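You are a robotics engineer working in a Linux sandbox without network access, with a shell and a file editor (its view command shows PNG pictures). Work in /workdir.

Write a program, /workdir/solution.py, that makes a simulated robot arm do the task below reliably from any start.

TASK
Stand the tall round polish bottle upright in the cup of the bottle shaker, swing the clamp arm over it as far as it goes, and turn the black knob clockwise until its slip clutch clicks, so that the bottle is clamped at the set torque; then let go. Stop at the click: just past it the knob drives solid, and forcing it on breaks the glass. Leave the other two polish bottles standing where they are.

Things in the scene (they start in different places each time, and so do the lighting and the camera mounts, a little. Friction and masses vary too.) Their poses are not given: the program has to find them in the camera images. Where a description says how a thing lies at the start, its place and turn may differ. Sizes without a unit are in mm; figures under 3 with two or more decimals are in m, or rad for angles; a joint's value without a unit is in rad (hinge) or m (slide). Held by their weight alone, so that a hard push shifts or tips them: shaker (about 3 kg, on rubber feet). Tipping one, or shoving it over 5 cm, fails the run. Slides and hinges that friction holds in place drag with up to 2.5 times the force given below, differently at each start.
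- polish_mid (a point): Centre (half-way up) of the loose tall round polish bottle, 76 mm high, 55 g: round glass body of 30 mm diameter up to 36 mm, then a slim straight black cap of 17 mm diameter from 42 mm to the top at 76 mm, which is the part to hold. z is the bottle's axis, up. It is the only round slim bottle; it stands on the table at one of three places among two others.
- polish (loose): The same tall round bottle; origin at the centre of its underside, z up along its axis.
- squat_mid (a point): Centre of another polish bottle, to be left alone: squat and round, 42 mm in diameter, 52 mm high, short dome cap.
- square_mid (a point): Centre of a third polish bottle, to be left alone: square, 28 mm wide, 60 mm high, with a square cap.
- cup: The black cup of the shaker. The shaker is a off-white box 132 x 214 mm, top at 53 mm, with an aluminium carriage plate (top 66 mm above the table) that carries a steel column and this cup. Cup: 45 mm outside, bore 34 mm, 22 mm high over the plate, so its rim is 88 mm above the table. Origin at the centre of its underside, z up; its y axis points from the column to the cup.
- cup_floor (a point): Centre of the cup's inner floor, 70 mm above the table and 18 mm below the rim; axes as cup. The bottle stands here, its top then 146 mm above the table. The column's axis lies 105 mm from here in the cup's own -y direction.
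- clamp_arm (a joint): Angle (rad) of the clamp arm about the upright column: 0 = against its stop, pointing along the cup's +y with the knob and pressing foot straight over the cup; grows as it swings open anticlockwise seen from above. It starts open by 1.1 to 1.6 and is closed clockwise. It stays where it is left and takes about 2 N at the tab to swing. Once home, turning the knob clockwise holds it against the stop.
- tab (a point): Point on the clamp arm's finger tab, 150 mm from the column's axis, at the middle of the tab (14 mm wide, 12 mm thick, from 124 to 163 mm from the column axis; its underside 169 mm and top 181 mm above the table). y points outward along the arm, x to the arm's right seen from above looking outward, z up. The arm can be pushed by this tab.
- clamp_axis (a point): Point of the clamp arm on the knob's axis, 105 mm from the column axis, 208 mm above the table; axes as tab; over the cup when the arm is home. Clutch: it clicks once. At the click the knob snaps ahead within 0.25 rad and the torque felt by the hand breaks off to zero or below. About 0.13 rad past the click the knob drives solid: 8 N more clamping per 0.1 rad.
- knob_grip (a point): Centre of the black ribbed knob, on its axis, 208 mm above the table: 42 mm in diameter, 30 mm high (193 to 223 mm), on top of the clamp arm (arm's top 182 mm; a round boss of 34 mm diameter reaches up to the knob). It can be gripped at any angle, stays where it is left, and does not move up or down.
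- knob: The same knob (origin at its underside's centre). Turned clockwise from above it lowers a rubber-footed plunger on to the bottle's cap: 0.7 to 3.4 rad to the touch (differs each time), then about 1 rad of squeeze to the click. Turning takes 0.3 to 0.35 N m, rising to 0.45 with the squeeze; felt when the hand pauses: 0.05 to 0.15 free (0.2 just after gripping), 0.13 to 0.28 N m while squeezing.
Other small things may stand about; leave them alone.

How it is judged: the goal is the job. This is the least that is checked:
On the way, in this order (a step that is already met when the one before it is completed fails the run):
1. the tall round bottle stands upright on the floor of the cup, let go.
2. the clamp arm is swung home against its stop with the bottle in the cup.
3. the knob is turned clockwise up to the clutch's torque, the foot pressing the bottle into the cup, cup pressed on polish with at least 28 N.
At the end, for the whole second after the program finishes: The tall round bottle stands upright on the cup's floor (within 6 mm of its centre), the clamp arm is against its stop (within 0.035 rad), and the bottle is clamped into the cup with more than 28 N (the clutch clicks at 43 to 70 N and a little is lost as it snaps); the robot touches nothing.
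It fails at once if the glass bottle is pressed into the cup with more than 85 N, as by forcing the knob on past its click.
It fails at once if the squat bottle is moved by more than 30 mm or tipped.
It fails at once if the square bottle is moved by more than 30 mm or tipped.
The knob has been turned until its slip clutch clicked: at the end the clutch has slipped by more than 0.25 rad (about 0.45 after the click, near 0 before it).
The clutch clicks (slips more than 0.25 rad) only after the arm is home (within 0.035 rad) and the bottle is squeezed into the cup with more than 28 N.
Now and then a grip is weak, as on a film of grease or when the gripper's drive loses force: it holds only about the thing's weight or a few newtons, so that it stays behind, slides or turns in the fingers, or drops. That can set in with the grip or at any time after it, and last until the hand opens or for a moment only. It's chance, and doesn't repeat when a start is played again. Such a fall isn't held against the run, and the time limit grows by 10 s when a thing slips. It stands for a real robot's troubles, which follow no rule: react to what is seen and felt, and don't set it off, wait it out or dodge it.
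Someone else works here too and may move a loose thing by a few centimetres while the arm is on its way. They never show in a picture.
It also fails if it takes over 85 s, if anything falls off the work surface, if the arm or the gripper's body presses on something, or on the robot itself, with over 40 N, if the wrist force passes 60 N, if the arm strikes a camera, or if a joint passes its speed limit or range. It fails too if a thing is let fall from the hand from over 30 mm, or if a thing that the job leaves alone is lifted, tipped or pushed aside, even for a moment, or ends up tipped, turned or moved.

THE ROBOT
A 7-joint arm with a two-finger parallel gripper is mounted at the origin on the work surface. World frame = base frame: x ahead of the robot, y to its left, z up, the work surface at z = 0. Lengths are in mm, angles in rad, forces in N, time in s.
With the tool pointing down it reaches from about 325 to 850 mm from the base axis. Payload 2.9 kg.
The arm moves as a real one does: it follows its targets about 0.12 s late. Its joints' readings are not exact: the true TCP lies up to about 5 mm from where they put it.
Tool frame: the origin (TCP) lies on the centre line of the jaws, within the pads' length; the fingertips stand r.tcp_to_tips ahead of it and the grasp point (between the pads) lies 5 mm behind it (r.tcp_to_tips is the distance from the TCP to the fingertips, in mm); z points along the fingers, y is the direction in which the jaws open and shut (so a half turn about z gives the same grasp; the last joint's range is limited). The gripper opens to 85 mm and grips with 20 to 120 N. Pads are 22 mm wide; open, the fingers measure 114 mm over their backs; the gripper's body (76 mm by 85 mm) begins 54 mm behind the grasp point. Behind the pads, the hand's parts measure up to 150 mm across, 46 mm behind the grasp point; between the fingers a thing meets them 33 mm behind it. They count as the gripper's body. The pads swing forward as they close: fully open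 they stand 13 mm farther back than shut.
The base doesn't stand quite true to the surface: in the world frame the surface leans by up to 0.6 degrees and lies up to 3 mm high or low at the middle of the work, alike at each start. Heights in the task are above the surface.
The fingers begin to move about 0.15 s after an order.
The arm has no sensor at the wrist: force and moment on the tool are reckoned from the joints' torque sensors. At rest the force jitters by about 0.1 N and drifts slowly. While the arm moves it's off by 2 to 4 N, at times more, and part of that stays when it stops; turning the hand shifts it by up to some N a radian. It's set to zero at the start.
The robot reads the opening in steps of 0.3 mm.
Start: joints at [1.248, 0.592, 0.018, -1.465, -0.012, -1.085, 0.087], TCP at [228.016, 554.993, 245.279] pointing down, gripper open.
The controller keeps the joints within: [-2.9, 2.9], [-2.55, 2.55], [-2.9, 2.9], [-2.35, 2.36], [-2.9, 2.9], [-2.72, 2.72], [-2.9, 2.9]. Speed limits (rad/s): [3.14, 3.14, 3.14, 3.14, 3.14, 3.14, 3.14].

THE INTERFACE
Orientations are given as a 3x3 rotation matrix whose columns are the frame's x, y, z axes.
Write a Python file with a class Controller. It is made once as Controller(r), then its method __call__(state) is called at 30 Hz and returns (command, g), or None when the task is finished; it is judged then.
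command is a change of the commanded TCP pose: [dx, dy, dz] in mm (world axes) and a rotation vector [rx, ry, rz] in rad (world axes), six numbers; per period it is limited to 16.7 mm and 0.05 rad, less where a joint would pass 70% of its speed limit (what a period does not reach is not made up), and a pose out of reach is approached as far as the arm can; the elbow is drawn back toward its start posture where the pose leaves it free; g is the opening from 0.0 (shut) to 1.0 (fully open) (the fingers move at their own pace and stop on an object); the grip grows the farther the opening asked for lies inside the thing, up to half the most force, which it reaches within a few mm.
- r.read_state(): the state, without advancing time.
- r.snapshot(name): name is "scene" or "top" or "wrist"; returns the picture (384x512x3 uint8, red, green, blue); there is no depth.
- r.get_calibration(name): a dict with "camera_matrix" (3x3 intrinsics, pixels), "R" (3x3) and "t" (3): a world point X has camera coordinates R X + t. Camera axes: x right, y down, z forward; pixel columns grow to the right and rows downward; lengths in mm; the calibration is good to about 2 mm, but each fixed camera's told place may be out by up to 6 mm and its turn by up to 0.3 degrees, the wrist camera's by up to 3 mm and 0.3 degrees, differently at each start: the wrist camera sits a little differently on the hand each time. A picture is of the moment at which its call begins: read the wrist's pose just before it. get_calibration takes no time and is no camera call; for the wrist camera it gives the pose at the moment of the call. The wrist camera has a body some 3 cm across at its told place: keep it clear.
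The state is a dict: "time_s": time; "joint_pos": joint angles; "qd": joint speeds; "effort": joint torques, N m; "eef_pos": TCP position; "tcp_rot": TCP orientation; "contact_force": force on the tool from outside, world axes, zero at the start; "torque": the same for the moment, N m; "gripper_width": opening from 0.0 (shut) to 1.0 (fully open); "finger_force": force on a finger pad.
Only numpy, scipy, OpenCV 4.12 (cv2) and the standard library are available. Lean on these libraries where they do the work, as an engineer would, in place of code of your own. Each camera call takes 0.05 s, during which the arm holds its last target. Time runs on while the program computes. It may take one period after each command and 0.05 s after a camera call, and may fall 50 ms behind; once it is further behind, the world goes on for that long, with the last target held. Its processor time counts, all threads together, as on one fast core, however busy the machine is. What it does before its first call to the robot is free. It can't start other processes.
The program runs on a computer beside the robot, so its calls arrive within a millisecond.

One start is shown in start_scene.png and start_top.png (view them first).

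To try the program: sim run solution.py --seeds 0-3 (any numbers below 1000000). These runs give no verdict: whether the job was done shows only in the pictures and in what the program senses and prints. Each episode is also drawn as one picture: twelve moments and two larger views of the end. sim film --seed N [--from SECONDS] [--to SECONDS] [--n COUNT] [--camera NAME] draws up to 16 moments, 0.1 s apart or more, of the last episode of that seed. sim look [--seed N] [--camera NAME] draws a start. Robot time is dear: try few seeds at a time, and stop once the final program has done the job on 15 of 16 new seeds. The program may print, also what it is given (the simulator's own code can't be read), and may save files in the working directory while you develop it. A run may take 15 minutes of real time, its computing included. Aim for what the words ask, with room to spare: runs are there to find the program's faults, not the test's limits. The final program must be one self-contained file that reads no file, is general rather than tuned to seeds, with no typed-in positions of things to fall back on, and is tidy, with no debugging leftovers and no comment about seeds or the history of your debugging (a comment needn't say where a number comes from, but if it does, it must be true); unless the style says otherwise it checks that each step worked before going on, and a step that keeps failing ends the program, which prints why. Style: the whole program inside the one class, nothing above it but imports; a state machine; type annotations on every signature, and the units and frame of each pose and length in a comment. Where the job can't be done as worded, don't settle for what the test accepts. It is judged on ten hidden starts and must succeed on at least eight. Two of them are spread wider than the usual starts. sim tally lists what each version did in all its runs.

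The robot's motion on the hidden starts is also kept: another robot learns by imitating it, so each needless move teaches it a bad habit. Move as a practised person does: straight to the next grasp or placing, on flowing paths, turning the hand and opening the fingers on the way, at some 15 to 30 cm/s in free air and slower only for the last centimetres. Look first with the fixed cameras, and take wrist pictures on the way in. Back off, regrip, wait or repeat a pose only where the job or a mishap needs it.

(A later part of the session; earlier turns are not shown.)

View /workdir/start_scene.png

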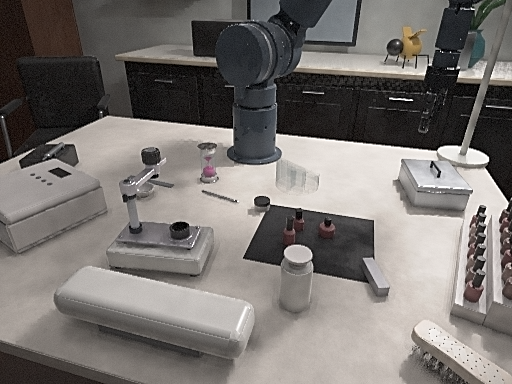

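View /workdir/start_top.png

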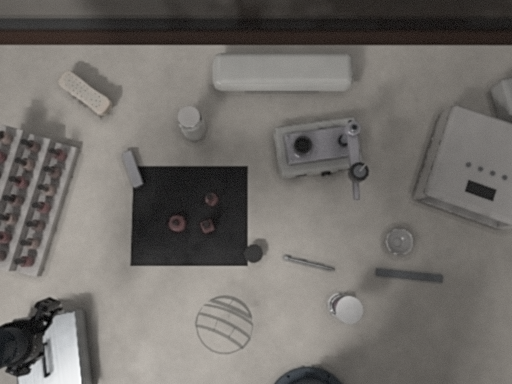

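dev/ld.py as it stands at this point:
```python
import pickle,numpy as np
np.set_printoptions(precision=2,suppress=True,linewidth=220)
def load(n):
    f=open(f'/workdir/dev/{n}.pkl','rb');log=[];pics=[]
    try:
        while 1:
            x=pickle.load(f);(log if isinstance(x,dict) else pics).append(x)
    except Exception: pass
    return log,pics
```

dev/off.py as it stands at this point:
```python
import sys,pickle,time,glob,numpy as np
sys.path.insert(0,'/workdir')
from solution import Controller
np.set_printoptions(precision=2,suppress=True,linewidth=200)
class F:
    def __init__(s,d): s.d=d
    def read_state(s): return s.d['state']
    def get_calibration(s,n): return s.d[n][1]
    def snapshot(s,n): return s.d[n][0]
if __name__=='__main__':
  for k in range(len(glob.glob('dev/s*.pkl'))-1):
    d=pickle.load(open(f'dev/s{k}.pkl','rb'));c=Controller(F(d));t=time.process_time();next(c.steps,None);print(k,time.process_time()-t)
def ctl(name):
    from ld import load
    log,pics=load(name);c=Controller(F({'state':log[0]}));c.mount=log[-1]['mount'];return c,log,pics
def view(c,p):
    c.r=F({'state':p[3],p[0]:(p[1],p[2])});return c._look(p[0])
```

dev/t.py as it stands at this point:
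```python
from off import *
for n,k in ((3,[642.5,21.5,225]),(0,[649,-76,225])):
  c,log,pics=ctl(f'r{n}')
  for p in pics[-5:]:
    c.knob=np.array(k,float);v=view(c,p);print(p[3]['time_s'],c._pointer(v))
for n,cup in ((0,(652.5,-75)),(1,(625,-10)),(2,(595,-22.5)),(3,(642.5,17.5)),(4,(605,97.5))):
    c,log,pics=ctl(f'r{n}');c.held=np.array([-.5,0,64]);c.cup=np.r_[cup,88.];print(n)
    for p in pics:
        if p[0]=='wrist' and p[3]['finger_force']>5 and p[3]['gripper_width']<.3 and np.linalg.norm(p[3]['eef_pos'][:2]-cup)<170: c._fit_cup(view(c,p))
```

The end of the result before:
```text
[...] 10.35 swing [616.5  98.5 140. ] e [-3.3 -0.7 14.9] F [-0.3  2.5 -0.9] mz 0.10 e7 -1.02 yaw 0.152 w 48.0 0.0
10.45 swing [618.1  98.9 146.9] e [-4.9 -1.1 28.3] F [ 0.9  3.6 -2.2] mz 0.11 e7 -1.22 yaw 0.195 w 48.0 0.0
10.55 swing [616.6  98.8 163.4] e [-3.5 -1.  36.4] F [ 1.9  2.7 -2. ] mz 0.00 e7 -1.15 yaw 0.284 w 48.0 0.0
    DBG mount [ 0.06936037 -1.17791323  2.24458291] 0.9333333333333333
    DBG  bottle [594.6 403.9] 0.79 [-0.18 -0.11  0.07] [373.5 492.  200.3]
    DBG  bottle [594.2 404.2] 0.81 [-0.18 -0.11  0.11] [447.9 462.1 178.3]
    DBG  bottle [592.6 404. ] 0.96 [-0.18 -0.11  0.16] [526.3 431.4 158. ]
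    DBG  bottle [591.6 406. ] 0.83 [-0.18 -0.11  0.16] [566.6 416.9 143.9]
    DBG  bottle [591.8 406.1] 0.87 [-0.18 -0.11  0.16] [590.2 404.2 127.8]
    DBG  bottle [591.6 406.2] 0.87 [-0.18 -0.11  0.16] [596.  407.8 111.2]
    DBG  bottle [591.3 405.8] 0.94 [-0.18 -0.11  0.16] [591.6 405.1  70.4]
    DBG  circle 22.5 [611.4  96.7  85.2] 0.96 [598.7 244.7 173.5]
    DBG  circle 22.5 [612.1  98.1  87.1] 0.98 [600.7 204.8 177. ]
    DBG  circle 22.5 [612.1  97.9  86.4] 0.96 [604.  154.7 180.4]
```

```bash
cd /workdir; cat > dev/pl.py <<'E'
import sys,cv2;from ld import *
rows=[]
for n in sys.argv[1:]:
    log,_=load('r'+n);L=[l for l in log if l['tag'] in('turn','leave')];t=np.array([l['time_s'] for l in L]);t-=t[0]
    im=np.full((300,1800,3),255,np.uint8)
    def pl(y,c,s=1,o=150): cv2.polylines(im,[np.c_[t*240,o-y*s].astype(np.int32)],False,c,1,cv2.LINE_AA)
    for k in range(-4,5): cv2.line(im,(0,150+k*30),(1800,150+k*30),(225,225,225) if k else (120,120,120))
    mz=np.array([-l['torque']@l['tcp_rot'][:,2] for l in L]);pl(mz,(0,0,255),150)
    yaw=np.unwrap([np.arctan2(l['tcp_rot'][1,0],l['tcp_rot'][0,0]) for l in L]);v=-np.gradient(yaw,t);m=abs(v-.75)<.08
    if m.any():
        r=yaw+.75*t;r-=np.median(r[m]);pl(np.where(m,r,0),(255,0,0),15000)
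    pl(np.array([np.linalg.norm(l['contact_force']) for l in L]),(0,160,0),3,299)
    pl(np.array([l['finger_force'] for l in L]),(180,180,0),.5,299)
    cv2.putText(im,n,(5,20),0,.7,0);rows.append(im)
cv2.imwrite('dev/m.png',np.vstack(rows))
E
python3 dev/pl.py 0 1 2 3 4 5
```

View /workdir/dev/m.png

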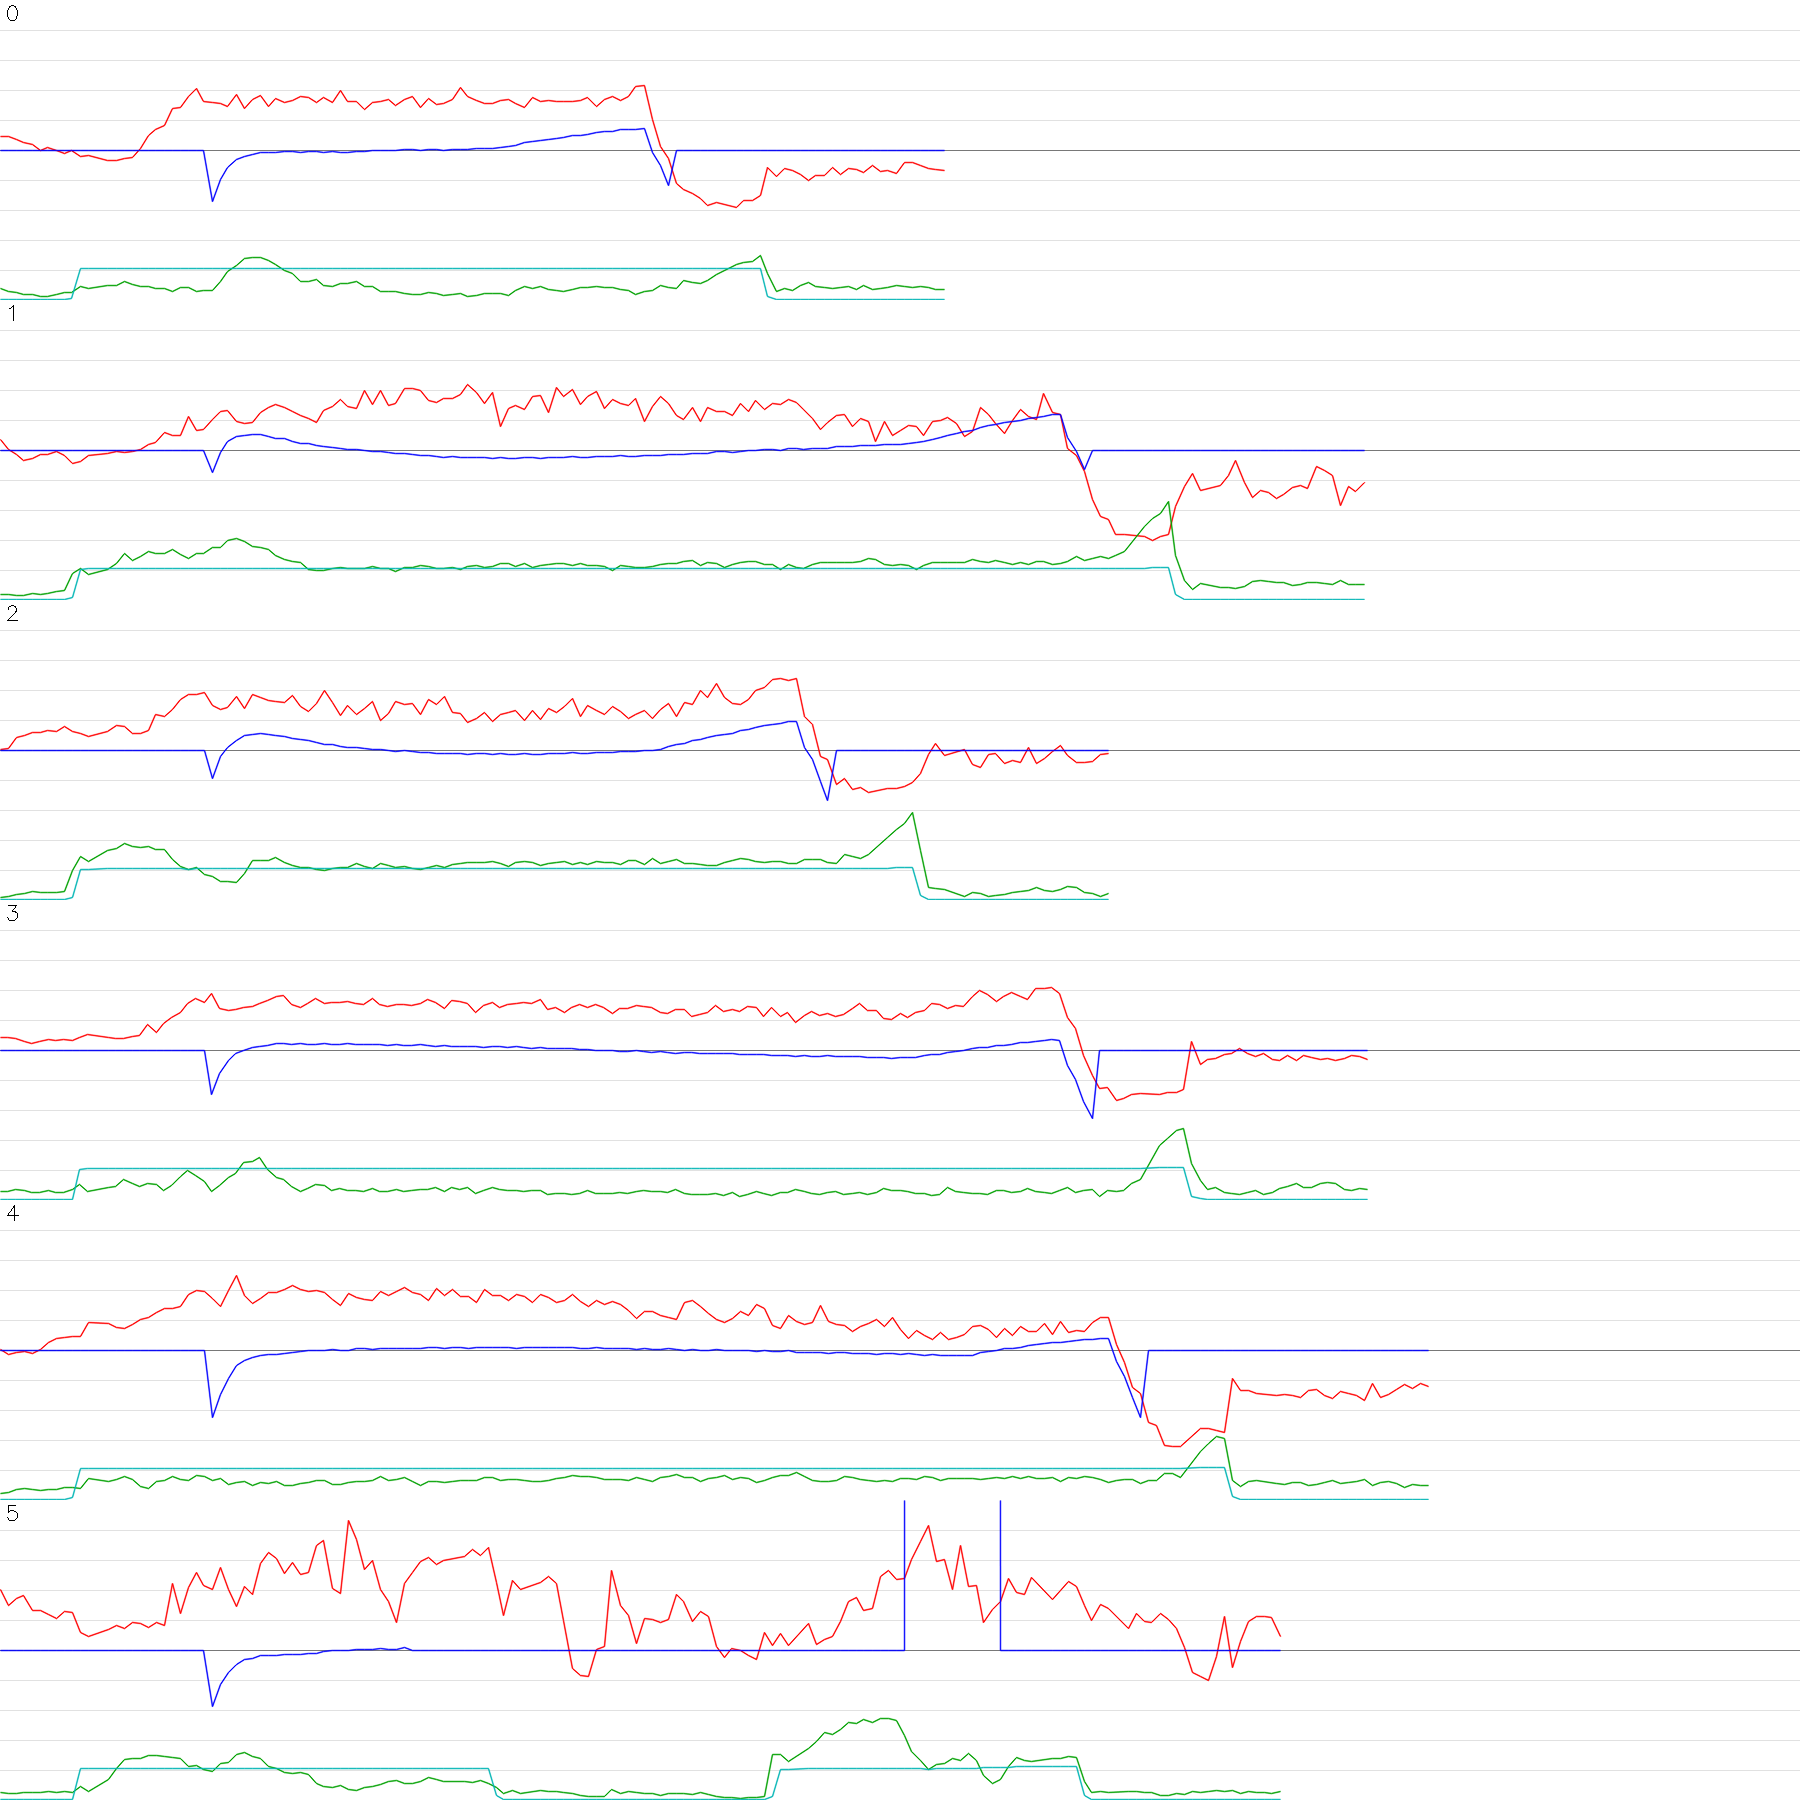

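```bash
cd /workdir; cat > dev/t.py <<'E'
from off import *
import cv2
Z=[]
for n,cup,held in ((1,(632.5,-20.1,86.4),(-.6,0,63.5)),(2,(590.2,-24,86.7),(.9,0,62.3)),(4,(612.1,97.9,86.6),(.4,0,62.6)),(5,(608.7,96.3,86.8),(.3,0,64.4))):
    c,log,pics=ctl(f'r{n}');cup=np.array(cup);H=[i for i,p in enumerate(pics) if p[3]['finger_force']>5 and p[3]['gripper_width']<.3];row=[]
    for i in (H[0]-1,H[0],H[-1],H[-1]+1):
        v=view(c,pics[i]);R=np.c_[c._unit(np.linspace(0,6.28,40)),np.zeros(40)]
        if i<=H[0]: v0=view(c,pics[H[0]]);b=v0['tcp']+v0['rot']@held
        elif i==H[-1]: b=v['tcp']+v['rot']@held
        else: b=cup-[0,0,18]
        u=np.round(c._project(v,b+[0,0,15]));im=cv2.resize(cv2.getRectSubPix(pics[i][1][...,::-1].copy(),(81,81),tuple(u)),None,fx=6,fy=6,interpolation=cv2.INTER_CUBIC)
        for P,col in ((cup+22.5*R,(0,255,0)),(b+15*R,(255,255,0)),(b+15*R+[0,0,36],(0,255,255))):
            for q in c._project(v,P): cv2.circle(im,tuple(np.round((q-u+40.5)*6-.5).astype(int)),1,col,-1)
        row.append(im)
    Z.append(np.hstack(row))
cv2.imwrite('dev/m.png',np.vstack(Z))
E
python3 dev/t.py
```

View /workdir/dev/m.png

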